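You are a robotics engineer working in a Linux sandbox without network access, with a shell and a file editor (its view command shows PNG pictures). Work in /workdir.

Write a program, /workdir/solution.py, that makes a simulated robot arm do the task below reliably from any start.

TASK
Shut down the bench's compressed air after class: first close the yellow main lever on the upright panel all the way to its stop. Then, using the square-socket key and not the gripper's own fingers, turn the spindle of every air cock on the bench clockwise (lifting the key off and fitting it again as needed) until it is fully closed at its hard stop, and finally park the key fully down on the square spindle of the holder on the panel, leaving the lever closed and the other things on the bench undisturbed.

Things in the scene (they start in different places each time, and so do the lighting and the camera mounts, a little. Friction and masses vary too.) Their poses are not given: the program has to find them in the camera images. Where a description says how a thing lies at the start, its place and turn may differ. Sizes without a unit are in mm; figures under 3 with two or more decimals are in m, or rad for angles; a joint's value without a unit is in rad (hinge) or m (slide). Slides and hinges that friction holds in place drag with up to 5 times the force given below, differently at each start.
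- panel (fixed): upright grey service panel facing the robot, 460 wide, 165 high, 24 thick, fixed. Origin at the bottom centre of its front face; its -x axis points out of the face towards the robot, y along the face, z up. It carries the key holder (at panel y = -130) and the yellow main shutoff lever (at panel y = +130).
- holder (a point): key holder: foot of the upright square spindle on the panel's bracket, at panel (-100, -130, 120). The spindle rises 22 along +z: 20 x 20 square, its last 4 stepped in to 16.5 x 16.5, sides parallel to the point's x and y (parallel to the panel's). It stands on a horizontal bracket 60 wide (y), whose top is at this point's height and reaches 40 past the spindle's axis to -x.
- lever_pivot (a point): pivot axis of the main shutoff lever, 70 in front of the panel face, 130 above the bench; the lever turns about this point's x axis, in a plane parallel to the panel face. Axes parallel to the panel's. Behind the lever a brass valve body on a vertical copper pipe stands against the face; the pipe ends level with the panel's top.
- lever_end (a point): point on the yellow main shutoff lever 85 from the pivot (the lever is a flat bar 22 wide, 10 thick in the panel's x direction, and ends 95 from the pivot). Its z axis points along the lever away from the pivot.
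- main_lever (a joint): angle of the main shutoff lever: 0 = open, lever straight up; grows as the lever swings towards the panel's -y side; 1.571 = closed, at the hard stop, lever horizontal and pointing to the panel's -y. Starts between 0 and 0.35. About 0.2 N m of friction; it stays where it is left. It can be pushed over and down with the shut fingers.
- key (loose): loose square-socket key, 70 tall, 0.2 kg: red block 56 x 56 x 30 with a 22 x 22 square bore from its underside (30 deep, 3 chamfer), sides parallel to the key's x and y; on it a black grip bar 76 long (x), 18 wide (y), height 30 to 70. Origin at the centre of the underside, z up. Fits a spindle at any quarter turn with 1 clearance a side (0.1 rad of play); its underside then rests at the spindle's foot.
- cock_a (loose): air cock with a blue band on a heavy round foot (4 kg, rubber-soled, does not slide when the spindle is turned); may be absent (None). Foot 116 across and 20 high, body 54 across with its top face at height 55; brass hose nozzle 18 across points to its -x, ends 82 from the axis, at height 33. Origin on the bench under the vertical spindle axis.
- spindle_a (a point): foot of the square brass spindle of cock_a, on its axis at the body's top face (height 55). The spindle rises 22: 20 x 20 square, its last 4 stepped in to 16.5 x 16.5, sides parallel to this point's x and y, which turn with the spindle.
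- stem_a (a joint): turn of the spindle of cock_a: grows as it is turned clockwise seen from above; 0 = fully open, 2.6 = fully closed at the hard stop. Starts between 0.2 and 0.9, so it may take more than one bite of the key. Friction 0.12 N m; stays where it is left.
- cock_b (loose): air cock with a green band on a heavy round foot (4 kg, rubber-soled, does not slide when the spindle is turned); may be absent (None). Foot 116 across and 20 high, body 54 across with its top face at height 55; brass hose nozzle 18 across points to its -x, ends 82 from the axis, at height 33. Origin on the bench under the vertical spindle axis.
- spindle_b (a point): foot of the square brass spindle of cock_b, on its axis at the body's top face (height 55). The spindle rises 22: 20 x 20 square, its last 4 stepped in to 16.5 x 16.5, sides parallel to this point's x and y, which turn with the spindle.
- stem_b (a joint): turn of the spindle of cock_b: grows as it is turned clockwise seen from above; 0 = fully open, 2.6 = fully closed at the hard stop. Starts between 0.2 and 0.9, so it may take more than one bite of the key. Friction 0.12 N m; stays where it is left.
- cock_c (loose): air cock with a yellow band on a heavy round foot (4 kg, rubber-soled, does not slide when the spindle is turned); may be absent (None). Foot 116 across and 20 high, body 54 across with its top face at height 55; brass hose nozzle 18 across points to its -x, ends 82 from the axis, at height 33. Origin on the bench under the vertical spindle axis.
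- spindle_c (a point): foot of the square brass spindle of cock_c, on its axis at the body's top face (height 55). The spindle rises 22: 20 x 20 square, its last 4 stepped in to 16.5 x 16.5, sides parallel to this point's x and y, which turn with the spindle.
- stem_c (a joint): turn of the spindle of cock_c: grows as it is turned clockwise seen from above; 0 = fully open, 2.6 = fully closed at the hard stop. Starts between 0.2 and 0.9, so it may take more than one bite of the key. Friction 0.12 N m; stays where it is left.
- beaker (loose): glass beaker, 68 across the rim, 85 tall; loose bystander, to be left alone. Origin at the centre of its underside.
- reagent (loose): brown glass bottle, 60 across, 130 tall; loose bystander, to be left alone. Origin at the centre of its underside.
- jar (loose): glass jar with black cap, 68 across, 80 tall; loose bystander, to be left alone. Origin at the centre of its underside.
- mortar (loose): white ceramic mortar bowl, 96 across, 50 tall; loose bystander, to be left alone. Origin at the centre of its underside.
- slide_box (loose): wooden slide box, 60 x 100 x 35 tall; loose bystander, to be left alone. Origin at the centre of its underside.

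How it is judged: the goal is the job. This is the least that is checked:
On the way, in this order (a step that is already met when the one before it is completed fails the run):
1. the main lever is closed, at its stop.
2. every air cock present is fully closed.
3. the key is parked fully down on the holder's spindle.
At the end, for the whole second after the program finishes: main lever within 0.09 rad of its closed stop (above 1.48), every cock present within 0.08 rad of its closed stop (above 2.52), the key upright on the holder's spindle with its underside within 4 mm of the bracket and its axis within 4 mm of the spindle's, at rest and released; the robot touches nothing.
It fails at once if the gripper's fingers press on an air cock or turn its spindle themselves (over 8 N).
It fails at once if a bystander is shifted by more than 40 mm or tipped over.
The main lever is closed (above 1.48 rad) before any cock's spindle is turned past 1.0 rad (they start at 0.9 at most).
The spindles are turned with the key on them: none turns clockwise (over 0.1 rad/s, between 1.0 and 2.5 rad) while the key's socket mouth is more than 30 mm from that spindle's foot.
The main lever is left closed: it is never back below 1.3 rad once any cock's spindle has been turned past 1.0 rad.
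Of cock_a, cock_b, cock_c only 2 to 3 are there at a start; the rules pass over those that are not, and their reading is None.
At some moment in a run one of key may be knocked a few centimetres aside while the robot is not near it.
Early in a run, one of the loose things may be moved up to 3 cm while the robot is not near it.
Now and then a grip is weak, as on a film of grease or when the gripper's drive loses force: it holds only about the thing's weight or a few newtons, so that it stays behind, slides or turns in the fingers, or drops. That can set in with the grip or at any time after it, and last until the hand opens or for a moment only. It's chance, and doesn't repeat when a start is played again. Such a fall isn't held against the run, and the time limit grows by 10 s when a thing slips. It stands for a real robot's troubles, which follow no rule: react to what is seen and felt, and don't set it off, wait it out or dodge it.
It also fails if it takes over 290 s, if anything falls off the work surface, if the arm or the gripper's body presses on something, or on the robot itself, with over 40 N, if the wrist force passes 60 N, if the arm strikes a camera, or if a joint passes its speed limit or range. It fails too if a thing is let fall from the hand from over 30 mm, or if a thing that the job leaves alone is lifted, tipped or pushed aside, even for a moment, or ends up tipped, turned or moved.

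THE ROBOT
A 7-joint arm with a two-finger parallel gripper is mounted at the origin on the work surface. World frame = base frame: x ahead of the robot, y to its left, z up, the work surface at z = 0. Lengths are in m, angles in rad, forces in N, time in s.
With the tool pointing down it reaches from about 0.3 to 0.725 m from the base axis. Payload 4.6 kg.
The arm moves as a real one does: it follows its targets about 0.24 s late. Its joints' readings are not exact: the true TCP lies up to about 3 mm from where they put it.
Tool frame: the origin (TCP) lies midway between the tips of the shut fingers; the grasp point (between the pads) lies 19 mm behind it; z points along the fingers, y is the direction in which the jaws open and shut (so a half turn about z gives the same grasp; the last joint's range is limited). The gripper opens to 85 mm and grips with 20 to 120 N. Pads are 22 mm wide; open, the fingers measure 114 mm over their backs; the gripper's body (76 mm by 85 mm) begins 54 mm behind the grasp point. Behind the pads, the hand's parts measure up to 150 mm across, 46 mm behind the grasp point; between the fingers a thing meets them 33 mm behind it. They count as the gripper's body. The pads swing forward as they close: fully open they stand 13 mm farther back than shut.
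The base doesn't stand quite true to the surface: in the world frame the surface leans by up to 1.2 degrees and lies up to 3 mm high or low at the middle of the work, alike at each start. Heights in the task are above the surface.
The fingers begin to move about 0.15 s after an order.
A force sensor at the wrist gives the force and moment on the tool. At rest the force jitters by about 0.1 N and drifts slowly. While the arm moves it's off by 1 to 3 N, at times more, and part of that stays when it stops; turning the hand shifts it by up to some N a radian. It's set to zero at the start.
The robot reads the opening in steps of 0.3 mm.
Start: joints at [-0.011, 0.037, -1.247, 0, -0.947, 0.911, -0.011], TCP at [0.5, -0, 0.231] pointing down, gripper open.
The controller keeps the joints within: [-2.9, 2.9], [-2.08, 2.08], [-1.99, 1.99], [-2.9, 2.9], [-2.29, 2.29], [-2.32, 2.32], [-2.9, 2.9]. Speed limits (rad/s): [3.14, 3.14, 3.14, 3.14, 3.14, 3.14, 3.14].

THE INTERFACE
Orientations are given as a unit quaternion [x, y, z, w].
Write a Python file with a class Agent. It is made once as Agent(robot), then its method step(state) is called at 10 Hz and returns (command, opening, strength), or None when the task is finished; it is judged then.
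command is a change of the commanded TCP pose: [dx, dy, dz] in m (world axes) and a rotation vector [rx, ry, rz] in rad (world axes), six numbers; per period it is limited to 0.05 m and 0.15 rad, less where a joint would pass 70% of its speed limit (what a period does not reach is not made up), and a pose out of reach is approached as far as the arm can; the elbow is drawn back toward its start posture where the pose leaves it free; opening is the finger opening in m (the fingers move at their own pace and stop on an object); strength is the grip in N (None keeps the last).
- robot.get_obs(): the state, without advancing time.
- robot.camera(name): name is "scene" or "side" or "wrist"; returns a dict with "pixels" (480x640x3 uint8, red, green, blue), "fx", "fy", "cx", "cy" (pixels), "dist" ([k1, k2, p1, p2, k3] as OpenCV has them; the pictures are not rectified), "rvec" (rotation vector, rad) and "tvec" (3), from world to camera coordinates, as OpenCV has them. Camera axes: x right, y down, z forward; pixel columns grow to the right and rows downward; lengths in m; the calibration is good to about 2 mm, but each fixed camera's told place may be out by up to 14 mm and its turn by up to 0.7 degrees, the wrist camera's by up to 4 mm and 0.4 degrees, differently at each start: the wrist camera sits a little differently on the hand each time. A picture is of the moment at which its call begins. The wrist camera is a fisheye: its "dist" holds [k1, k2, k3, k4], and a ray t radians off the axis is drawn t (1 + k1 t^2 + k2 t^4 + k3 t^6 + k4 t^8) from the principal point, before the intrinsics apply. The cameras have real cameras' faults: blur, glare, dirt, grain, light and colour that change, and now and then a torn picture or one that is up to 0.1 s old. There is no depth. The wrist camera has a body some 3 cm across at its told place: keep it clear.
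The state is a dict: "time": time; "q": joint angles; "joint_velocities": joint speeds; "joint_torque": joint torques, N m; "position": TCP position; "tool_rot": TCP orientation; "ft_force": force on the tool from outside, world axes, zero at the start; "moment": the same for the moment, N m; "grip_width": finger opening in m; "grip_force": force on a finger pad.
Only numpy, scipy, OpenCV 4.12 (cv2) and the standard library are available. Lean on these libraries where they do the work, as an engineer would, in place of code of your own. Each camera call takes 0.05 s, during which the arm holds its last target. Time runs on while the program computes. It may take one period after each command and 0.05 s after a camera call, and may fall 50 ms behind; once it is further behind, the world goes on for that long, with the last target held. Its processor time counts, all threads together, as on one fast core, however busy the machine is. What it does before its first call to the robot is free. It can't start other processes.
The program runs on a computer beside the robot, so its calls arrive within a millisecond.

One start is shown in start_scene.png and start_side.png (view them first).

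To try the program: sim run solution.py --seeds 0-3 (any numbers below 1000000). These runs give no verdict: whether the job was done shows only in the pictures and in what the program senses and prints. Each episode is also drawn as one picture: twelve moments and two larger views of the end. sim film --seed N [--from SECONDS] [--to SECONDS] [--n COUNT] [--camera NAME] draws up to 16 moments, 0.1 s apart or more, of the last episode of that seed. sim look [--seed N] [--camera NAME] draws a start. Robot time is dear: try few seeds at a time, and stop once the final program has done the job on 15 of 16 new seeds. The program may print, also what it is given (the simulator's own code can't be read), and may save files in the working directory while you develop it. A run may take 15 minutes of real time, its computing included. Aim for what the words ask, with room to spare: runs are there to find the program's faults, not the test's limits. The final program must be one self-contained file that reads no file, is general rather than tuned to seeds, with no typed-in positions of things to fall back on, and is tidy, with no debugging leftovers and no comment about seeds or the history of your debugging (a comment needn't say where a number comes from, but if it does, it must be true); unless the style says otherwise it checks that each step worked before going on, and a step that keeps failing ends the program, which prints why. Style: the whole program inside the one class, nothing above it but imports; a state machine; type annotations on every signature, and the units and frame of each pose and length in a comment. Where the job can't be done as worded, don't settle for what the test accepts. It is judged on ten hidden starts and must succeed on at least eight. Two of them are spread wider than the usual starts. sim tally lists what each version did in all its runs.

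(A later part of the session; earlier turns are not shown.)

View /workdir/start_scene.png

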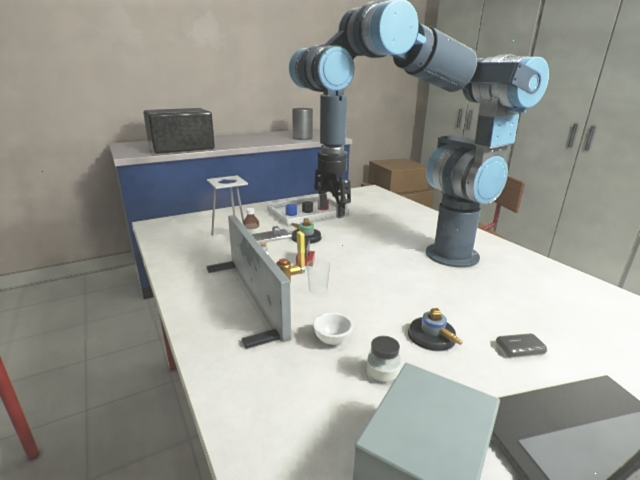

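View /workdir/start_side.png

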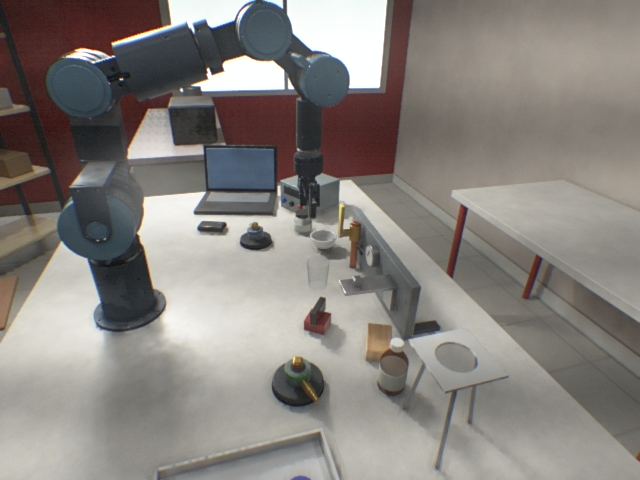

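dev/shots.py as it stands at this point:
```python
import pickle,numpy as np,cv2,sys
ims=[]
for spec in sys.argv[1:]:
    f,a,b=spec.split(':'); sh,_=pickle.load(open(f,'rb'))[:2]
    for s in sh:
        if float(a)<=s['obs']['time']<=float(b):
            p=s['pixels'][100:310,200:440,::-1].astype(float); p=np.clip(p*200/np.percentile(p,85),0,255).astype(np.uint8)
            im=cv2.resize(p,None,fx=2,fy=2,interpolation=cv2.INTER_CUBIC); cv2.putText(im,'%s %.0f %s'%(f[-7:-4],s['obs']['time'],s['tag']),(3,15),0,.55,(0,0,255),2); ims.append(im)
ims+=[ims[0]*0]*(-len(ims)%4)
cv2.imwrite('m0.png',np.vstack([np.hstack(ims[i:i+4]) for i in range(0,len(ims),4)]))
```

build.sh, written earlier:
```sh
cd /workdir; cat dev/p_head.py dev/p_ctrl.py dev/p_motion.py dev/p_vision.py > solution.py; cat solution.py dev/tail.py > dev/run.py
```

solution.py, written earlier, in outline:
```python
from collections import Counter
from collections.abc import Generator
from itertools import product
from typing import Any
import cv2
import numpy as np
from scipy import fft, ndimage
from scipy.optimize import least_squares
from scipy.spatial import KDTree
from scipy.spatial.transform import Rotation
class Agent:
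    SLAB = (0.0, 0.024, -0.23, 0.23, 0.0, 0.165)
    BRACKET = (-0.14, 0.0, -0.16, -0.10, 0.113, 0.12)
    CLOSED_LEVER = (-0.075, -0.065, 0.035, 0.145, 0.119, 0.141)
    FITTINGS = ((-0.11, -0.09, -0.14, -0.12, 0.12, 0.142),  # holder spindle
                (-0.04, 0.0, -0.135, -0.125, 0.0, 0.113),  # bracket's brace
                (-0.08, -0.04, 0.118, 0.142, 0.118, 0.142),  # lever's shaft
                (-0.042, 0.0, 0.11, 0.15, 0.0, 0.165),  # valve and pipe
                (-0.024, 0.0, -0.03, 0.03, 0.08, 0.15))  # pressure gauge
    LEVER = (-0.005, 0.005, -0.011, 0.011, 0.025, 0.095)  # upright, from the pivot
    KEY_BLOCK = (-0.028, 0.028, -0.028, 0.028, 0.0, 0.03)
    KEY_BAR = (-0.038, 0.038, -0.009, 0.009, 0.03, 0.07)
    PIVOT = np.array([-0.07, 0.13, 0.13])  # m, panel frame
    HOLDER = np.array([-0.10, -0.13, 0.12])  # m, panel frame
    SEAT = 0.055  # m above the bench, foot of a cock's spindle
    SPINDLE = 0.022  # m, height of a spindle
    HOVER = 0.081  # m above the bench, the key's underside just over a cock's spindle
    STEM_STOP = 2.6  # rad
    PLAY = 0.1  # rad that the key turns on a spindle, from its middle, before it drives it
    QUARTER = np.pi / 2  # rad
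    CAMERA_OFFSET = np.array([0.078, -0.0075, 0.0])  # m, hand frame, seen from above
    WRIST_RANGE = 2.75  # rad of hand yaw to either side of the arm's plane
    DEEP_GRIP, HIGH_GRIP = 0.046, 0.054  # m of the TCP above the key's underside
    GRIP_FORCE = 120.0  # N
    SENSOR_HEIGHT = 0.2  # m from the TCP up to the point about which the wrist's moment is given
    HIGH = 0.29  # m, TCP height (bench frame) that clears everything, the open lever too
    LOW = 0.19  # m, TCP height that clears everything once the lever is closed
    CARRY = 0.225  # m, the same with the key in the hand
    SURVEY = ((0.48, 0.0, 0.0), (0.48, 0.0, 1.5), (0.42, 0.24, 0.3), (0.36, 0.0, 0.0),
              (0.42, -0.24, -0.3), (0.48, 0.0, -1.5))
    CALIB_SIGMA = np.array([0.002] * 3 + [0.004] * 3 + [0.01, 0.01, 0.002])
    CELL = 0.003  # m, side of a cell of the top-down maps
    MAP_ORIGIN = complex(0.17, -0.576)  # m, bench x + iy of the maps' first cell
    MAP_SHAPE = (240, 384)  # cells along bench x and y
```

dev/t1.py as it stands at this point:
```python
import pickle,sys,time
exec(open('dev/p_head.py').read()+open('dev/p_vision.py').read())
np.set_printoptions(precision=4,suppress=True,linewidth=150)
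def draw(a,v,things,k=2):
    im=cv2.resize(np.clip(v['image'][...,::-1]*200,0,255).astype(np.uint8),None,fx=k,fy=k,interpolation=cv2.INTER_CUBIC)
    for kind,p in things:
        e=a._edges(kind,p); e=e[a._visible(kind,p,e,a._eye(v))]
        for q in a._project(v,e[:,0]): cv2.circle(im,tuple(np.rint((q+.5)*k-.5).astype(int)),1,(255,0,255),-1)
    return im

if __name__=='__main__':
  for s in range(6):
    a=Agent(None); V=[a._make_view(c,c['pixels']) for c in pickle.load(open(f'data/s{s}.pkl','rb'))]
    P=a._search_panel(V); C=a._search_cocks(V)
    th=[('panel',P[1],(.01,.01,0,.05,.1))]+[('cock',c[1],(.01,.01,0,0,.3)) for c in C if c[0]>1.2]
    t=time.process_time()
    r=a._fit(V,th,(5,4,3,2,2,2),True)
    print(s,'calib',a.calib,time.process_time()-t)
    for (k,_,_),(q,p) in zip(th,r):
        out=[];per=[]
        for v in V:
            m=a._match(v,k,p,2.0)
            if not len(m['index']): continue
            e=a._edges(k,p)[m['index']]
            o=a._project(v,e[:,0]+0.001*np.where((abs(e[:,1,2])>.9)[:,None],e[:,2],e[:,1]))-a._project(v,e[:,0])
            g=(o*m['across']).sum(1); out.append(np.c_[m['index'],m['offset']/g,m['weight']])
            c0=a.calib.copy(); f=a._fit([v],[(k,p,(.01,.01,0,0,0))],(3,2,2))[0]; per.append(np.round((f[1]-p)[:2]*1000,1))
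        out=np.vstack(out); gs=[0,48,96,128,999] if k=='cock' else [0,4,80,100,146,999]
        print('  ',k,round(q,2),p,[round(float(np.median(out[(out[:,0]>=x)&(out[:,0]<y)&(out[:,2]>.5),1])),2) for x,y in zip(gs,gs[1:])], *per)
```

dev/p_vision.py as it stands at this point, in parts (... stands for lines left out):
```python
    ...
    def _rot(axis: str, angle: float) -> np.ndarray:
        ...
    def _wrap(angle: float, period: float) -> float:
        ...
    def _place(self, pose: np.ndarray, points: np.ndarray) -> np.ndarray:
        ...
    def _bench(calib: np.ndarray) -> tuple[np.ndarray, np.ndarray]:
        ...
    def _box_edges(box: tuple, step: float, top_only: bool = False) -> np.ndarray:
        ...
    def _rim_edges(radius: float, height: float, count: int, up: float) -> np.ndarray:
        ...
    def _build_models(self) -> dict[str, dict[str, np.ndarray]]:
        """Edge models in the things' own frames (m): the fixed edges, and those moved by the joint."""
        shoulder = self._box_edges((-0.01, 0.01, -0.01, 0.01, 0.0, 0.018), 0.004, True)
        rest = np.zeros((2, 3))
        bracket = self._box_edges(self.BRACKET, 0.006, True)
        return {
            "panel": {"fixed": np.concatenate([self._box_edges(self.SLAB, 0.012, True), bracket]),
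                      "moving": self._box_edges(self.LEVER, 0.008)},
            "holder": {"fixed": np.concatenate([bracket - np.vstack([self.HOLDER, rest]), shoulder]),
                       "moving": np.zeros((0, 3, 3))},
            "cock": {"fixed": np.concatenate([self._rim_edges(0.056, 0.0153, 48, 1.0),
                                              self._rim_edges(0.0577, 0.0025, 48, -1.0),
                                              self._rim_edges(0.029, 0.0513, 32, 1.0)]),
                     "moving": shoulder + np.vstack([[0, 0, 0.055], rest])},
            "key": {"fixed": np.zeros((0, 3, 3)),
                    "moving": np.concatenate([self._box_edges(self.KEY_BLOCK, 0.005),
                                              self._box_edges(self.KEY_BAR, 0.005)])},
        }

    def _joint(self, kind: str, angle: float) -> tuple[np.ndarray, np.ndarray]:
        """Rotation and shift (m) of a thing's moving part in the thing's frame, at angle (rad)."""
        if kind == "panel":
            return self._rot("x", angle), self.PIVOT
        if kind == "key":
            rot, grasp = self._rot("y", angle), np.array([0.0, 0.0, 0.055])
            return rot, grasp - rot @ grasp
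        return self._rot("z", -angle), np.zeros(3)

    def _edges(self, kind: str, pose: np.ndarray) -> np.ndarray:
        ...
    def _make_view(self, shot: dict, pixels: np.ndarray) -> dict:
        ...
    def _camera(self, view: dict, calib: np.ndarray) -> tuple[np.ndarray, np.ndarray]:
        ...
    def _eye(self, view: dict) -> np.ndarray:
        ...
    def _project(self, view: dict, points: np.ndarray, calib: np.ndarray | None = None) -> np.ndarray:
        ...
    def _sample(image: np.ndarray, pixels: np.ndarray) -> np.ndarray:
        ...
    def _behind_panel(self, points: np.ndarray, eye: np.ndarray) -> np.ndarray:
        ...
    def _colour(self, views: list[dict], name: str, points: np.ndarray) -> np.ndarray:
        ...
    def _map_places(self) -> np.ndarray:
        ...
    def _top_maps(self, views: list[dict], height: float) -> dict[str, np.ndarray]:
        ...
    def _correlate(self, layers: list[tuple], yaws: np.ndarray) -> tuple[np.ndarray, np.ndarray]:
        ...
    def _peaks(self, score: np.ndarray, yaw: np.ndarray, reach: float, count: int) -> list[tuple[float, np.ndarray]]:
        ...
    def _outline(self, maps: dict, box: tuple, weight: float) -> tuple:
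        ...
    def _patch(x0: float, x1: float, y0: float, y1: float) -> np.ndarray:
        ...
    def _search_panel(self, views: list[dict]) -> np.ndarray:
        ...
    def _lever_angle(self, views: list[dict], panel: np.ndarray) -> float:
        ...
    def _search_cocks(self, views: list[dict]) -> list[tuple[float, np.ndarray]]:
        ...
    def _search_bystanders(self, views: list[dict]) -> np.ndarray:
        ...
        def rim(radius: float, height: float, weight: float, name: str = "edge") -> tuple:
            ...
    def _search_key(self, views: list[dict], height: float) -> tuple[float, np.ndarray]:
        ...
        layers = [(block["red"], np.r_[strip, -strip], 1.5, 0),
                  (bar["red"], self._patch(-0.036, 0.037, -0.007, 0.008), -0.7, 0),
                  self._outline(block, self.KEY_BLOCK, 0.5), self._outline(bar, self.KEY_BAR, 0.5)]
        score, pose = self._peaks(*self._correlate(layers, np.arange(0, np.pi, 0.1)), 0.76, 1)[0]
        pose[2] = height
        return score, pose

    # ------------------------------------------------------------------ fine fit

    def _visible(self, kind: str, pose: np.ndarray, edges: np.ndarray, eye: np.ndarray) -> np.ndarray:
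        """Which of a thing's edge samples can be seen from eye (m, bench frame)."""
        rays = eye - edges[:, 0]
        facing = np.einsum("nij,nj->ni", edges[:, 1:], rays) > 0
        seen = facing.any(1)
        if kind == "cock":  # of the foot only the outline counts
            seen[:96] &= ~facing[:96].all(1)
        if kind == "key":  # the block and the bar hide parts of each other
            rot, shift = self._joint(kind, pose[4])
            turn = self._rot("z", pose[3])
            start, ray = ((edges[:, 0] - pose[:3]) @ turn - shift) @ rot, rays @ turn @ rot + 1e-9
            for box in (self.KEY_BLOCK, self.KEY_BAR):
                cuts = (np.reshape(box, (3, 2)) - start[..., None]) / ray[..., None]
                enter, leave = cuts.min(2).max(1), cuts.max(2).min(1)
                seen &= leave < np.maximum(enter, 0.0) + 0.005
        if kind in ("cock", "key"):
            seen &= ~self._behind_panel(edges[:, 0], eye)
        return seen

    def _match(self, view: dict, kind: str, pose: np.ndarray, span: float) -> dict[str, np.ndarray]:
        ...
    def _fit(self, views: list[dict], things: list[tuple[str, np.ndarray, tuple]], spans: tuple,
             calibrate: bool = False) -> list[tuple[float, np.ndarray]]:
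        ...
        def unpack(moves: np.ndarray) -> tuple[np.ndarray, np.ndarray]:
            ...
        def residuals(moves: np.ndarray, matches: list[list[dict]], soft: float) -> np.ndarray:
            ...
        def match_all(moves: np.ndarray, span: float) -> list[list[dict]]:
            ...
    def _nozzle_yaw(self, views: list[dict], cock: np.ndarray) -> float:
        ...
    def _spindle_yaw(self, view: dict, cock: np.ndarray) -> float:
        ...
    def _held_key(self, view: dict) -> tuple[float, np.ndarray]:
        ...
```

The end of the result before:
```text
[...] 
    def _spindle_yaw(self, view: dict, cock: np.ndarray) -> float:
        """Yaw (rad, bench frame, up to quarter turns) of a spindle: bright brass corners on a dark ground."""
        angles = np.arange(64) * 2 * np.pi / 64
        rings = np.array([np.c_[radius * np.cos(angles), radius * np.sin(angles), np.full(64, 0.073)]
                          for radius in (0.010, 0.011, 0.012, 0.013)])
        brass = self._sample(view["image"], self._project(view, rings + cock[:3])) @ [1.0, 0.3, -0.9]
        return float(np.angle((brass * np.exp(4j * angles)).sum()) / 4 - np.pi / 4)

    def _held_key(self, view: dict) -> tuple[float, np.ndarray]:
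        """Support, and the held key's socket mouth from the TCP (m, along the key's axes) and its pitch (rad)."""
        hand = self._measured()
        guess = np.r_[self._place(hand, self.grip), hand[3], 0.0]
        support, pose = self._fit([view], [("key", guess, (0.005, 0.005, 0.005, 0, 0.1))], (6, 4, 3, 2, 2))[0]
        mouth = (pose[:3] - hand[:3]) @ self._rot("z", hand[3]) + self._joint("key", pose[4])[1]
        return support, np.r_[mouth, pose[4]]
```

```bash
cd /workdir && sed -n 150,300p dev/p_ctrl.py
```

```bash
cd /workdir && cat > dev/ls.py <<'E'
import pickle,sys
for f in sys.argv[1:]:
    sh,log=pickle.load(open(f,'rb'))[:2]
    print(f,[(round(s['obs']['time']),s['tag'][:6]) for s in sh if s['tag']!='survey'])
E
python3 dev/ls.py data/r_219345987238.pkl data/r_219346058239.pkl data/r_219346080146.pkl data/r_219346155326.pkl; sim tally
```

```text
            return "park_key"
        self.cock = waiting[np.argmin([np.linalg.norm(cock["pose"][:2] - self.target[:2]) for cock in waiting])]
        return "look_at_cock"

    def _look_at_cock(self) -> Generator:
        """Measure the cock and its spindle; note it as closed, or plan the next bite."""
        cock = self.cock
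        yaw = self.target[3] if cock["bites"] else self._yaw_range(cock["pose"], 1.2)[1]
        support, pose, view = yield from self._measure_cock(cock["pose"], self.CARRY, yaw)
        if support > 0.5:
            cock["pose"] = pose
        short = self.STEM_STOP - pose[4] if support > 0.5 else np.inf
        if cock["stops"] >= 2 or short < (0.08 if cock["stops"] else 0.03):
            cock["status"] = "closed"
            self.faults.clear()
        trouble = self._grip_trouble(view)
        if trouble or cock["status"] == "closed":
            return trouble or "choose"
        self.bite = self._plan_bite(cock["pose"])
        if self.bite is None:
            return "make_room"
        if support <= 0.5:
            self._fault("a cock is not clearly seen")
            return "look_at_cock"
        return "fit_key"

    def _make_room(self) -> Generator:
        """Slide a cock that stands too close to the bracket or the lever clear, pushing with the key's block."""
        plan = self._plan_push(self.cock["pose"])
        if plan is None:
            self.cock["status"] = "blocked"
            return "choose"
        self._fault("a cock stands too close to the panel's fittings for the key and is slid clear")
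        start, end = plan["way_in"][-1], plan["end"]
        length = np.linalg.norm(end - start)
        yield from self._travel(plan["way_in"][0], self.CARRY)
        if (yield from self._follow(plan["way_in"], 0.05)):
            self._zero_force()
            in_sight, before = self._held_key((yield from self._look()))
            for period, pose in enumerate(np.linspace(start, end, round(length / 0.0015)), 1):
                if np.linalg.norm(self._force()) > 38.0 or not self._holding():
                    break
                if in_sight > 0.5 and period % 7 == 0:
                    support, seen = self._held_key((yield from self._look()))
                    if support < 0.3 or abs(seen[3] - before[3]) > 0.12:
                        break
                self.target = pose
                yield
            yield from self._wait(4)
            heading = (end - start) / length
            self.cock["pose"][:2] += heading[:2] * max((self._measured() - start) @ heading - 0.005, 0.0)
            yield from self._move(self.target - 0.013 * heading, 0.02)
        yield from self._follow(self._way_up(self.target.copy(), 0.018, self.grip)[1], 0.06)
        return "look_at_cock"

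    def _fit_key(self) -> Generator:
        """Bring the key over the spindle and work it down to the spindle's foot."""
        hover = self._hand_at(self.cock["pose"], self.HOVER, self.bite[0])
        way = self._way_up(hover, 0.018, self.grip)[1][::-1]
        yield from self._travel(way[0], self.CARRY)
        self.key[2] = self.SEAT
        near = hover + [0, 0, 0.012, 0, 0, 0]
        steps = ([near], [hover]) if np.allclose(way[1], hover) else ([], way[1:])
        if (yield from self._follow(steps[0], 0.1)) and (yield from self._follow(steps[1], 0.025)):
            if (yield from self._slide_on(self.SEAT)):
                return "turn"
        yield from self._leave_cock()
        self._fault("the key did not go onto the spindle")
        return "set_down" if self.faults["the key did not go onto the spindle"] == 2 else "look_at_cock"

    def _turn(self) -> Generator:
        """Turn clockwise until the hard stop is felt or the bite ends, then take the key off."""
        cock, start = self.cock, self._measured()[3]
        stop_yaw = start - (self.STEM_STOP - cock["pose"][4]) - self.PLAY
        self.target[2] = self._measured()[2] + 0.0015
        yield from self._wait(3)
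        drag, stopped, rest = [], False, 0
        while rest < 5 and self._holding() and np.linalg.norm(self._force()) < 25.0:
            fast = self.target[3] > stop_yaw + 0.14
            if self._torque() > (np.median(drag[-12:]) + (0.3 if fast else 0.15) if len(drag) > 4 else 0.72):
                stopped = True
                break
            if start - self._measured()[3] > 2.5 * self.PLAY:
                drag.append(self._torque())
            self.target[3] = max(self.target[3] - (0.06 if fast else 0.012), self.bite[1], stop_yaw - 0.2)
            self.target[2] += np.clip(self._force()[2] * 1e-5, -0.0001, 0.0002) * (abs(self._force()[2]) > 3.0)
            self._comply()
            rest += self.target[3] <= max(self.bite[1], stop_yaw - 0.2)
            yield
        end = self._measured()[3]
        cock["bites"] += 1
        cock["stops"] += stopped and abs(end - stop_yaw) < 0.3
        cock["pose"][4] = min(cock["pose"][4] + max(start - end - self.PLAY, 0.0), self.STEM_STOP)
        self.target[3] = end + self.PLAY + max(self._torque(), 0.0) * 0.05
        for _ in range(7):
            self._comply()
            yield
        if not self._holding():
            self._fault("the grip gave way while turning")
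            yield from self._release()
            yield from self._move(self._lifted(self.LOW), 0.05)
            return "find_key"
        if cock["bites"] > 3:
            self._fault("a cock takes more bites than it should")
        yield from self._leave_cock()
        return "look_at_cock"

    def _leave_cock(self) -> Generator:
        """Draw the key off the spindle and up, around whatever stands close."""
        yield from self._draw_off(self.HOVER - self.grip[2])
        way = self._way_up(self.target.copy(), 0.018, self.grip)[1]
        yield from self._follow(way[:-1], 0.025)
        yield from self._move(way[-1], 0.12, settle=False)

    def _park_key(self) -> Generator:
        """Measure the holder, work the key down onto its spindle, and let go."""
        holder = np.r_[self._place(self.panel, self.HOLDER), self.panel[3], 0.0]
        yaw = holder[3] + self.QUARTER * np.clip(round((self.target[3] - holder[3]) / self.QUARTER), -1, 1)
        view = yield from self._look_from_above(holder, self.CARRY, yaw)
        trouble = self._grip_trouble(view)
        if trouble:
            return trouble
        support, seen = self._fit([view], [("holder", holder, (0.002, 0.002, 0, 0.004, 0))], (3, 2, 2))[0]
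        holder = seen if support > 0.4 else holder
        hover = self._hand_at(holder, holder[2] + self.SPINDLE + 0.006, yaw)
        yield from self._travel(hover, self.CARRY)
        self.key[2] = holder[2]
        if (yield from self._move(hover, 0.03)) and (yield from self._slide_on(holder[2])):
            self.target[2] = self._measured()[2] + 0.0003
            yield from self._wait(3)
            yield from self._release()
            self.key = np.r_[holder[:3], yaw, 0.0]
            yield from self._move(self._lifted(self.CARRY), 0.06)
            return "check_end"
        yield from self._draw_off(hover[2])
        self._fault("the key did not go onto the holder")
        return "set_down" if self.faults["the key did not go onto the holder"] == 2 else "park_key"

    def _check_end(self) -> Generator:
        """See that the key sits on the holder, and say so if a cock had to be left open."""
        support, key = yield from self._measure_key(self.key)
        if support < 0.5 or np.linalg.norm(key[:3] - self.key[:3]) > 0.006:
            self._fault("the key is not seen sitting on the holder")
            return "find_key"
        for cock in self.cocks:
            if cock["status"] != "closed":
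                raise RuntimeError(f"the cock at {cock['pose'][:2].round(3)} m is still open: it stands "
                                   "so close to the panel's fittings that the key cannot turn it")
        return "done"

    # ------------------------------------------------------------------ measuring
```

```text
data/r_219345987238.pkl [(29, 'close_'), (31, 'find_k'), (33, 'find_k'), (34, 'find_k'), (36, 'find_k'), (45, 'grasp_'), (51, 'grasp_'), (70, 'find_k'), (71, 'find_k'), (76, 'grasp_'), (78, 'grasp_'), (83, 'grasp_'), (86, 'look_a'), (88, 'find_k'), (89, 'find_k'), (91, 'find_k'), (92, 'find_k'), (97, 'grasp_'), (100, 'grasp_'), (105, 'grasp_'), (108, 'look_a'), (109, 'find_k'), (111, 'find_k'), (112, 'find_k'), (114, 'find_k'), (117, 'find_k'), (120, 'find_k'), (123, 'find_k'), (125, 'find_k'), (127, 'find_k'), (130, 'find_k'), (132, 'find_k'), (134, 'find_k'), (136, 'find_k'), (137, 'find_k'), (141, 'find_k'), (144, 'find_k'), (146, 'find_k'), (148, 'find_k'), (151, 'find_k'), (153, 'find_k'), (156, 'find_k'), (157, 'find_k'), (159, 'find_k'), (160, 'find_k'), (164, 'find_k'), (167, 'find_k'), (169, 'find_k'), (172, 'find_k'), (174, 'find_k'), (176, 'find_k'), (179, 'find_k'), (180, 'find_k'), (182, 'find_k'), (183, 'find_k')]
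data/r_219346058239.pkl [(29, 'close_'), (33, 'find_k'), (34, 'find_k'), (38, 'grasp_'), (43, 'find_k'), (44, 'find_k'), (46, 'find_k'), (48, 'find_k'), (52, 'grasp_'), (55, 'grasp_'), (60, 'grasp_'), (62, 'look_a'), (64, 'find_k'), (65, 'find_k'), (67, 'find_k'), (68, 'find_k'), (72, 'find_k'), (75, 'find_k'), (77, 'find_k'), (80, 'find_k'), (82, 'find_k'), (84, 'find_k'), (88, 'find_k'), (89, 'find_k'), (91, 'find_k'), (92, 'find_k'), (96, 'find_k'), (99, 'find_k'), (101, 'find_k'), (104, 'find_k'), (106, 'find_k'), (109, 'find_k'), (112, 'find_k'), (113, 'find_k'), (115, 'find_k'), (117, 'find_k'), (120, 'find_k'), (123, 'find_k'), (126, 'find_k'), (128, 'find_k'), (130, 'find_k'), (133, 'find_k'), (136, 'find_k'), (138, 'find_k'), (139, 'find_k'), (141, 'find_k')]
data/r_219346080146.pkl [(29, 'close_'), (31, 'find_k'), (32, 'find_k'), (37, 'grasp_'), (40, 'grasp_'), (45, 'grasp_'), (47, 'look_a'), (49, 'find_k'), (50, 'find_k'), (52, 'find_k'), (53, 'find_k'), (56, 'find_k'), (59, 'find_k'), (62, 'find_k'), (64, 'find_k'), (66, 'find_k'), (69, 'find_k'), (72, 'find_k'), (74, 'find_k'), (75, 'find_k'), (77, 'find_k'), (80, 'find_k'), (83, 'find_k'), (85, 'find_k'), (88, 'find_k'), (90, 'find_k'), (93, 'find_k'), (96, 'find_k'), (97, 'find_k'), (99, 'find_k'), (100, 'find_k'), (104, 'find_k'), (106, 'find_k'), (109, 'find_k'), (111, 'find_k'), (114, 'find_k'), (116, 'find_k'), (119, 'find_k'), (121, 'find_k'), (122, 'find_k'), (124, 'find_k')]
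data/r_219346155326.pkl [(29, 'close_'), (31, 'find_k'), (32, 'find_k'), (38, 'grasp_'), (42, 'grasp_'), (58, 'find_k'), (60, 'find_k'), (62, 'find_k'), (63, 'find_k'), (67, 'grasp_'), (70, 'grasp_'), (75, 'grasp_'), (78, 'look_a'), (80, 'find_k'), (82, 'find_k'), (83, 'find_k'), (85, 'find_k'), (88, 'find_k'), (91, 'find_k'), (94, 'find_k'), (96, 'find_k'), (98, 'find_k'), (101, 'find_k'), (104, 'find_k'), (106, 'find_k'), (107, 'find_k'), (109, 'find_k'), (112, 'find_k'), (115, 'find_k'), (118, 'find_k'), (120, 'find_k'), (122, 'find_k'), (125, 'find_k'), (128, 'find_k'), (130, 'find_k'), (131, 'find_k'), (133, 'find_k'), (137, 'find_k'), (140, 'find_k'), (142, 'find_k'), (144, 'find_k'), (147, 'find_k'), (149, 'find_k'), (153, 'find_k'), (154, 'find_k'), (156, 'find_k'), (157, 'find_k')]
version 1, dev/collect.py: 1 runs, on seeds 3; peak wrist force 1 N, highest fall 0 mm, largest shift of a thing to be left alone 0 mm
version 2, dev/collect.py: 6 runs, on seeds 0-5; peak wrist force 0 N, highest fall 0 mm, largest shift of a thing to be left alone 0 mm
version 3, dev/exp1.py: 1 runs, on seeds 4; peak wrist force 39 N, highest fall 0 mm, largest shift of a thing to be left alone 0 mm
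version 4, dev/run.py: 4 runs, on seeds 0,2-3,5; peak wrist force 31 N, highest fall 0 mm, largest shift of a thing to be left alone 0 mm
version 5, dev/surv.py: 12 runs, on seeds 28,56-58,62,68,70,73,76,80,84,99; peak wrist force 1 N, highest fall 0 mm, largest shift of a thing to be left alone 3 mm
version 6, dev/run.py: 4 runs, on seeds 1,28,73,76; peak wrist force 35 N, highest fall 3 mm, largest shift of a thing to be left alone 3 mm
version 7, dev/run.py: 4 runs, on seeds 1,28,70,73; peak wrist force 35 N, highest fall 0 mm, largest shift of a thing to be left alone 3 mm
version 8, dev/run.py: 12 runs, on seeds 28,56,70,73,100-107; peak wrist force 40 N, highest fall 0 mm, largest shift of a thing to be left alone 3 mm
version 9, dev/drop.py: 4 runs, on seeds 3,100,103,106; peak wrist force 36 N, highest fall 131 mm, largest shift of a thing to be left alone 0 mm
The program as it stands hasn't run.
```

```bash
cd /workdir && python3 dev/shots.py data/r_219345987238.pkl:109:114.4 data/r_219346058239.pkl:63:68.4 data/r_219346080146.pkl:48:53.4 data/r_219346155326.pkl:79:85.4
```

View /workdir/m0.png

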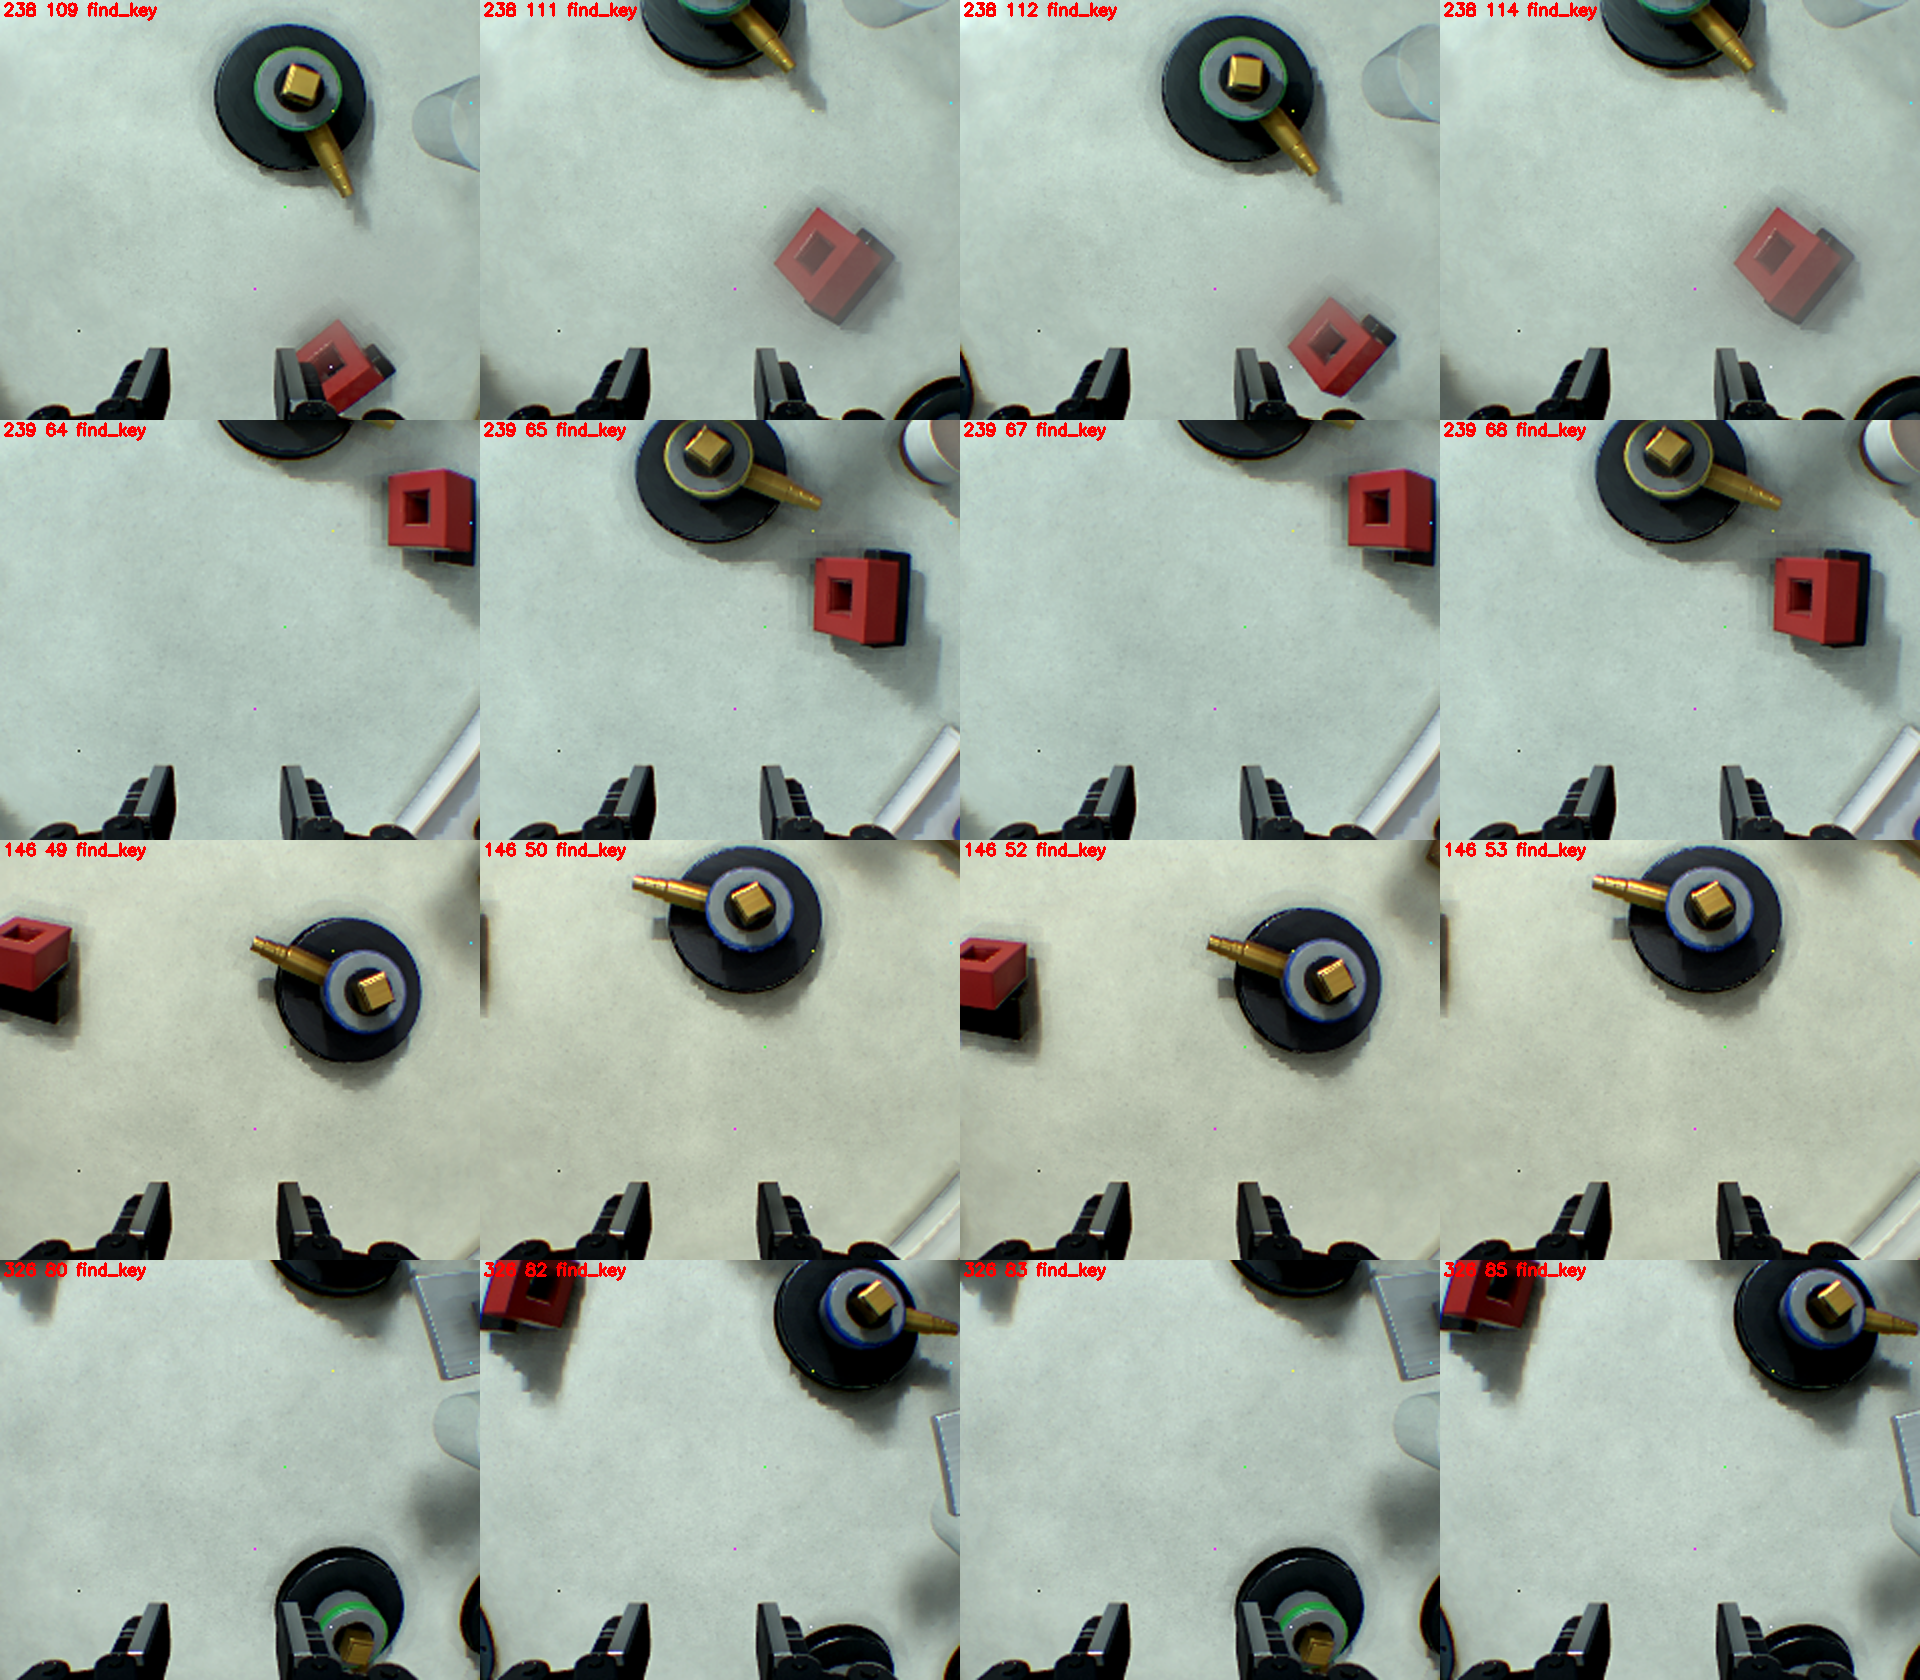

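```bash
cd /workdir && cp -r dev dev_bak1 && python3 - <<'E'
import re
def sub(f,a,b,n=1):
    s=open(f).read(); assert s.count(a)>=1,(f,a); open(f,'w').write(s.replace(a,b) if n==0 else s.replace(a,b,n))
v='dev/p_vision.py'
sub(v,'''        return {
            "panel": {''','''        key = {"fixed": np.zeros((0, 3, 3)),
               "moving": np.concatenate([self._box_edges(box, 0.005) for box in (self.KEY_BLOCK, self.KEY_BAR)])}
        return {
            "key": key, "key_on_side": key, "key_on_end": key,
            "panel": {''')
sub(v,'''            "key": {"fixed": np.zeros((0, 3, 3)),
                    "moving": np.concatenate([self._box_edges(self.KEY_BLOCK, 0.005),
                                              self._box_edges(self.KEY_BAR, 0.005)])},
''','')
sub(v,'''        return self._rot("z", -angle), np.zeros(3)
''','''        if kind in ("key_on_side", "key_on_end"):
            rot = self._rot("y", angle) @ self._rot("z", self.QUARTER * (kind == "key_on_side"))
            return rot, -rot @ [0.0, 0.0, self.KEY_BLOCK[5] / 2]
        return self._rot("z", -angle), np.zeros(3)
''')
sub(v,'''        if kind == "key":  # the block''','''        if kind.startswith("key"):  # the block''')
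sub(v,'''if kind in ("cock", "key"):''','''if kind not in ("panel", "holder"):''')
sub(v,'''    # ------------------------------------------------------------------ fine fit
''','''    def _search_fallen_key(self, views: list[dict]) -> tuple[float, str, np.ndarray]:
        """Support, kind and pose of the key if it lies toppled: its ways of resting are tried at the reddest spot."""
        circle, guesses = np.exp(2j * np.pi * np.arange(32) / 32), []
        for kind, tilt in self.FALLEN:
            height = self._rest_height(kind, tilt)
            red = self._top_maps(views, height)["red"].real
            spot = self._peaks(ndimage.gaussian_filter(red, 5.0), np.zeros(self.MAP_SHAPE), 0.8, 1)[0][1]
            weight = red ** 2 * (abs(self._map_places() - complex(*spot[:2])) < 0.055) + 1e-12
            middle = np.average(self._map_places(), weights=weight)
            poses = [np.array([middle.real, middle.imag, height, yaw, tilt]) for yaw in np.angle(circle)]
            matches = [[self._match(view, kind, pose, 4) for view in views] for pose in poses]
            scores = [sum((match["weight"] / (1 + match["offset"] ** 2 / 4)).sum() for match in row) for row in matches]
            guesses += [(kind, poses[index]) for index in np.argsort(scores)[-2:]]
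        fits = [self._fit(views, [(kind, pose, (0.01, 0.01, 0.003, 0.2, 0.05))], (6, 4, 3, 2))[0] for kind, pose in guesses]
        best = np.argmax([support for support, _ in fits])
        return fits[best][0], guesses[best][0], fits[best][1]

    def _rest_height(self, kind: str, tilt: float) -> float:
        """Height (m) of the middle of the key's block when the key touches the bench at tilt (rad)."""
        return float(-self._edges(kind, np.array([0.0, 0.0, 0.0, 0.0, tilt]))[:, 0, 2].min())

    # ------------------------------------------------------------------ fine fit
''')
sub('dev/p_head.py','''    PIVOT =''','''    # The ways in which a toppled key can rest, as (kind, tilt from upright in rad).
    FALLEN = (("key_on_side", 1.571), ("key_on_side", 2.014), ("key_on_side", 3.142), ("key_on_end", 1.249),
              ("key_on_end", 1.571))

    PIVOT =''')
E
sh dev/build.sh
cat > dev/t11.py <<'E'
import pickle,sys,time,numpy as np,cv2
sys.path.insert(0,'.')
from solution import Agent
np.set_printoptions(precision=3,suppress=True)
ims=[]
for spec in sys.argv[1:]:
    f,a,b=spec.split(':'); sh=[s for s in pickle.load(open(f,'rb'))[0] if float(a)<=s['obs']['time']<=float(b)]
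    A=Agent(None); A.calib=sh[0]['calib']; A.panel=sh[0]['panel']
    V=[A._make_view(s,s['pixels']) for s in sh]
    t=time.process_time(); r=A._search_fallen_key(V); print(spec,len(V),r,'%.1fs'%(time.process_time()-t),'upright %.2f'%A._locate_key(V,(0.0,))[0])
    for v,s in list(zip(V,sh))[-2:]:
        e=A._edges(r[1],r[2]); e=e[A._visible(r[1],r[2],e,A._eye(v))]; p=A._project(v,e[:,0]); c=A._project(v,r[2][None,:3])[0].round().astype(int)
        im=cv2.copyMakeBorder(s['pixels'][...,::-1],50,50,50,50,0)[c[1]:c[1]+100,c[0]:c[0]+100]; im=cv2.resize(im,None,fx=4,fy=4,interpolation=cv2.INTER_CUBIC)
        for q in p: cv2.circle(im,tuple(((q-c+50.5)*4).astype(int)),1,(0,255,0),-1)
        ims.append(im)
ims+=[ims[0]*0]*(-len(ims)%4)
cv2.imwrite('m0.png',np.vstack([np.hstack(ims[i:i+4]) for i in range(0,len(ims),4)]))
E
export OMP_NUM_THREADS=1 OPENBLAS_NUM_THREADS=1
python3 dev/t11.py data/r_219345987238.pkl:112:114.4 data/r_219346058239.pkl:66:68.6 data/r_219346080146.pkl:71:74.5 data/r_219346080146.pkl:48:50.9 data/r_219346155326.pkl:103:106.5 data/r_219346155326.pkl:79:82.5 data/r_219346155326.pkl:30:33 data/r_219346080146.pkl:30:33
```

View /workdir/m0.png

```text
data/r_219345987238.pkl:112:114.4 2 (np.float64(0.4389746955771377), 'key_on_side', array([ 0.423, -0.14 ,  0.028, -1.06 ,  1.59 ])) 0.7s upright 0.28
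data/r_219346058239.pkl:66:68.6 2 (np.float64(0.8296923572602479), 'key_on_side', array([ 0.441, -0.353,  0.031, -1.032,  2.078])) 0.7s upright 0.47
data/r_219346080146.pkl:71:74.5 2 (np.float64(0.8541325119094573), 'key_on_side', array([ 0.281, -0.042,  0.028, -2.784,  2.08 ])) 0.7s upright 0.34
data/r_219346080146.pkl:48:50.9 2 (np.float64(0.7840863230787678), 'key_on_side', array([ 0.289,  0.   ,  0.029, -2.709,  2.081])) 0.7s upright 0.25
data/r_219346155326.pkl:103:106.5 2 (np.float64(0.8481228062208148), 'key_on_side', array([0.28 , 0.226, 0.03 , 2.512, 2.071])) 0.7s upright 0.38
data/r_219346155326.pkl:79:82.5 2 (np.float64(0.7908648876813207), 'key_on_side', array([0.279, 0.229, 0.027, 2.508, 2.079])) 0.8s upright 0.31
data/r_219346155326.pkl:30:33 2 (np.float64(0.45411699450472864), 'key_on_end', array([ 0.541,  0.355,  0.024, -3.113,  1.169])) 0.7s upright 0.94
data/r_219346080146.pkl:30:33 2 (np.float64(0.50725224843392), 'key_on_side', array([ 0.426, -0.078,  0.055, -1.256,  3.144])) 0.7s upright 0.90
```

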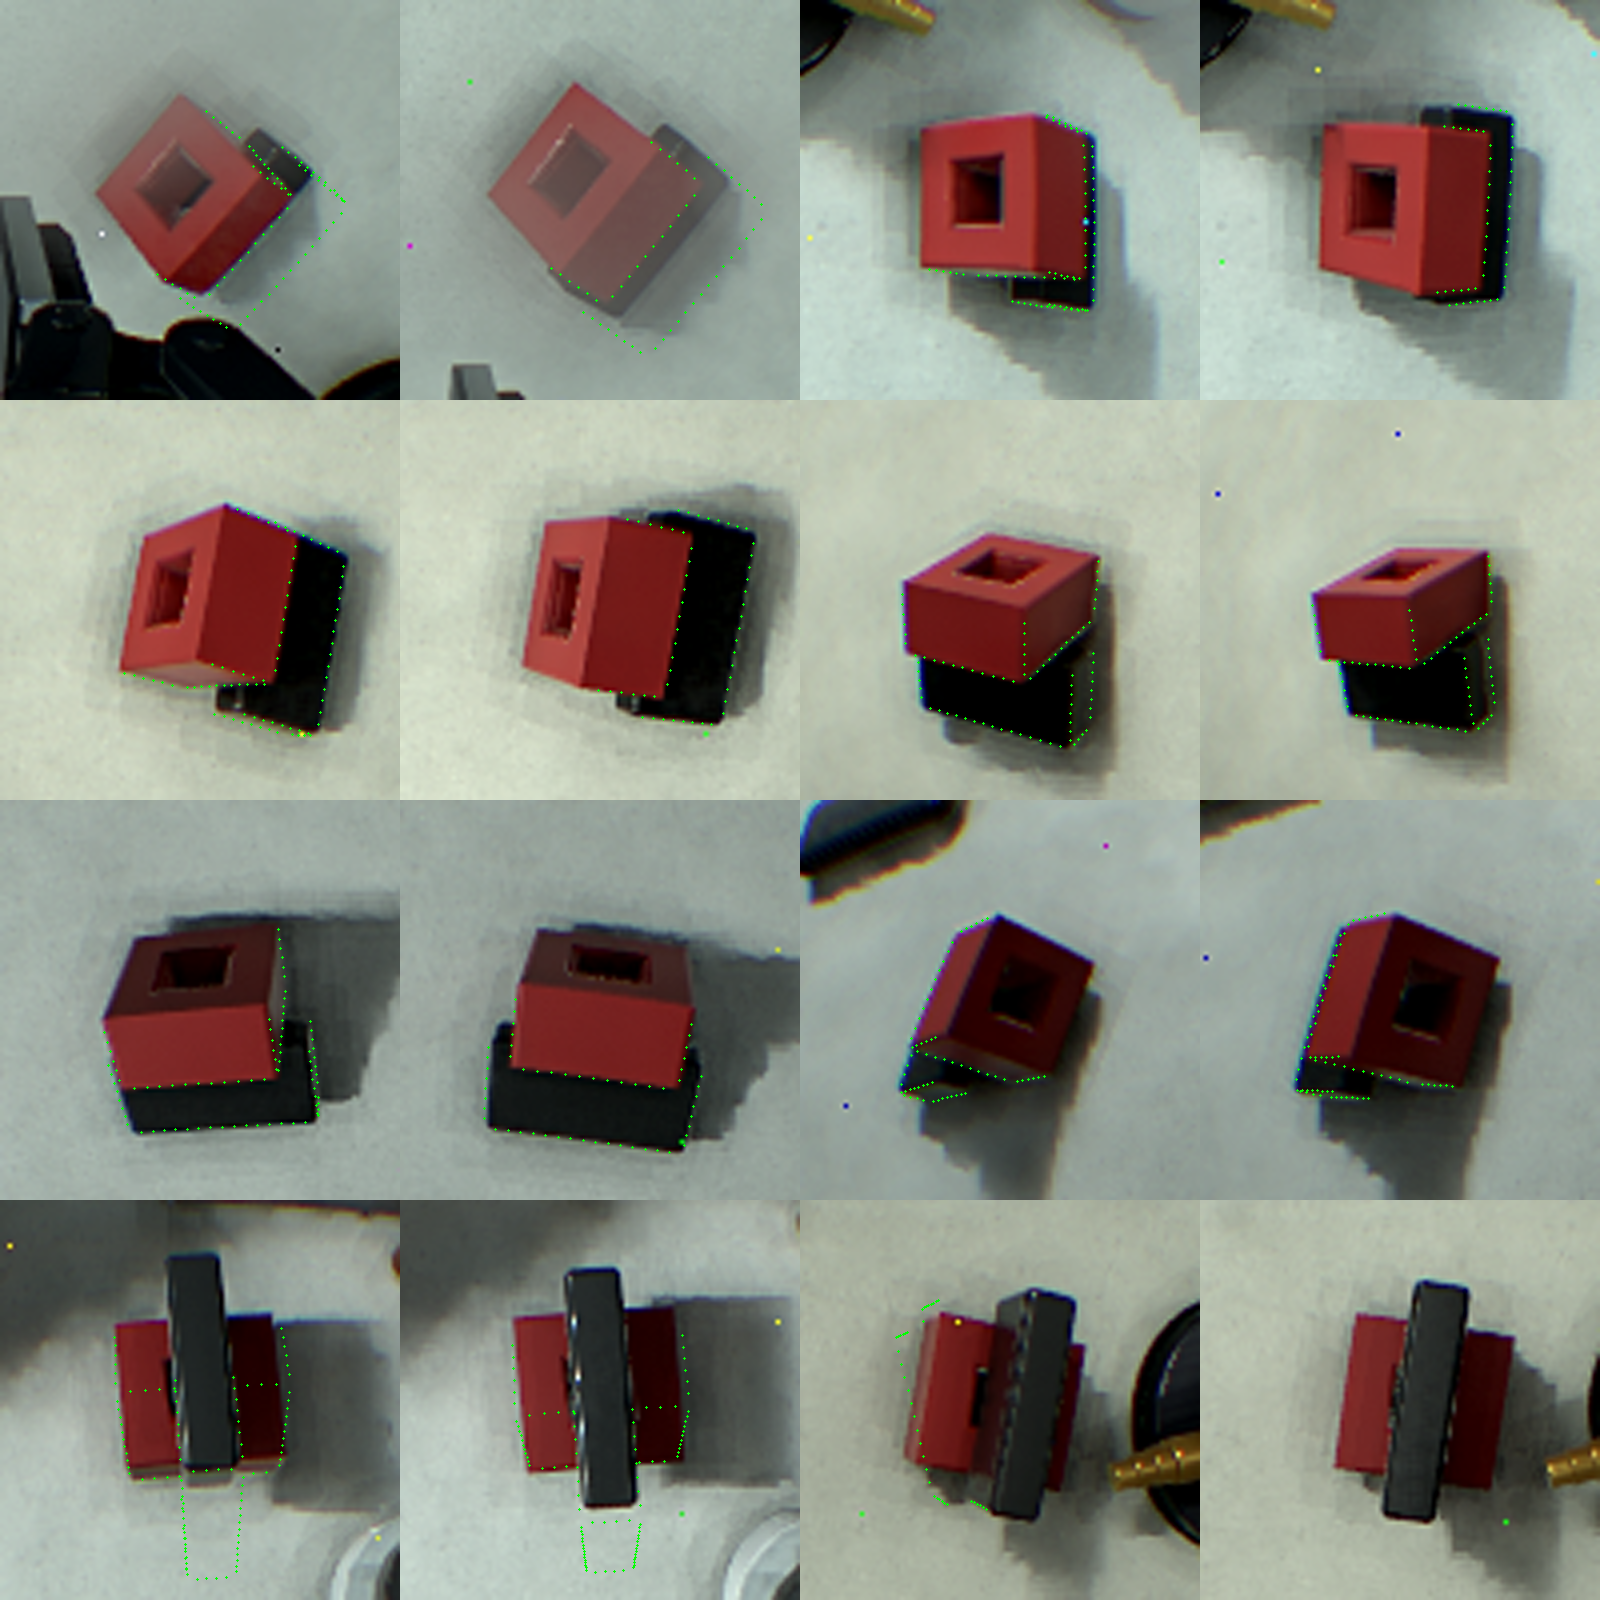

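```bash
cd /workdir && python3 - <<'E'
def sub(f,a,b,n=1):
    s=open(f).read(); assert s.count(a)>=1,(f,a); open(f,'w').write(s.replace(a,b) if n==0 else s.replace(a,b,n))
v='dev/p_vision.py'
sub(v,'''        key = {"fixed": np.zeros((0, 3, 3)),
               "moving": np.concatenate([self._box_edges(box, 0.005) for box in (self.KEY_BLOCK, self.KEY_BAR)])}
        return {
            "key": key, "key_on_side": key, "key_on_end": key,
''','''        key = np.concatenate([self._box_edges(box, 0.005) for box in (self.KEY_BLOCK, self.KEY_BAR)])
        underside = self._box_edges((*self.KEY_BLOCK[:4], -0.03, 0.0), 0.005, True) * [1, 1, -1]
        fallen = {"fixed": np.zeros((0, 3, 3)), "moving": np.concatenate([key, underside])}
        return {
            "key": {"fixed": np.zeros((0, 3, 3)), "moving": key}, "key_on_side": fallen, "key_on_end": fallen,
''')
E
sh dev/build.sh
export OMP_NUM_THREADS=1 OPENBLAS_NUM_THREADS=1
python3 dev/t11.py data/r_219345987238.pkl:112:114.4 data/r_219345987238.pkl:108.9:111.4 data/r_219346058239.pkl:66:68.6 data/r_219346080146.pkl:71:74.5 data/r_219346080146.pkl:48:50.9 data/r_219346080146.pkl:51:53.9 data/r_219346155326.pkl:103:106.5 data/r_219346155326.pkl:79:82.5;  cp m0.png m1.png; python3 dev/t11.py data/r_219346155326.pkl:30:33 data/r_219346080146.pkl:30:33  data/r_219346080146.pkl:55:69.5 data/r_219345987238.pkl:116:130.5 data/r_219346155326.pkl:87:101.5 data/r_219346058239.pkl:71:85
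```

```text
data/r_219345987238.pkl:112:114.4 2 (np.float64(0.7720389011266985), 'key_on_side', array([ 0.42 , -0.133,  0.03 , -1.068,  2.033])) 0.7s upright 0.28
data/r_219345987238.pkl:108.9:111.4 2 (np.float64(0.7790878702581456), 'key_on_side', array([ 0.42 , -0.133,  0.03 , -1.06 ,  2.032])) 0.7s upright 0.29
data/r_219346058239.pkl:66:68.6 2 (np.float64(0.8344193652140356), 'key_on_side', array([ 0.44 , -0.352,  0.031, -1.036,  2.044])) 0.8s upright 0.47
data/r_219346080146.pkl:71:74.5 2 (np.float64(0.848776482902797), 'key_on_side', array([ 0.281, -0.042,  0.026, -2.78 ,  2.044])) 0.7s upright 0.34
data/r_219346080146.pkl:48:50.9 2 (np.float64(0.8136890975840063), 'key_on_side', array([ 0.288,  0.001,  0.026, -2.694,  2.049])) 0.7s upright 0.25
data/r_219346080146.pkl:51:53.9 2 (np.float64(0.81343227292437), 'key_on_side', array([ 0.288,  0.002,  0.026, -2.696,  2.049])) 0.7s upright 0.28
data/r_219346155326.pkl:103:106.5 2 (np.float64(0.8221310719246288), 'key_on_side', array([0.28 , 0.226, 0.027, 2.513, 2.042])) 0.7s upright 0.38
data/r_219346155326.pkl:79:82.5 2 (np.float64(0.774839430540166), 'key_on_side', array([0.279, 0.229, 0.026, 2.507, 2.053])) 0.7s upright 0.31
data/r_219346155326.pkl:30:33 2 (np.float64(0.47051607270707163), 'key_on_end', array([0.541, 0.355, 0.024, 3.165, 1.109])) 0.7s upright 0.94
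data/r_219346080146.pkl:30:33 2 (np.float64(0.4570584885465602), 'key_on_side', array([ 0.424, -0.08 ,  0.032, -1.654,  1.96 ])) 0.7s upright 0.90
data/r_219346080146.pkl:55:69.5 6 (np.float64(0.838916976819329), 'key_on_side', array([ 0.28 , -0.042,  0.029, -2.809,  2.057])) 1.4s upright 0.43
data/r_219345987238.pkl:116:130.5 6 (np.float64(0.8074722622695845), 'key_on_side', array([ 0.42 , -0.133,  0.031, -1.077,  2.037])) 1.6s upright 0.31
data/r_219346155326.pkl:87:101.5 6 (np.float64(0.9102178804529538), 'key_on_side', array([0.28 , 0.225, 0.03 , 2.532, 2.055])) 1.4s upright 0.00
data/r_219346058239.pkl:71:85 6 (np.float64(0.8821280428535863), 'key_on_side', array([ 0.44 , -0.352,  0.031, -1.066,  2.069])) 1.5s upright 0.39
```

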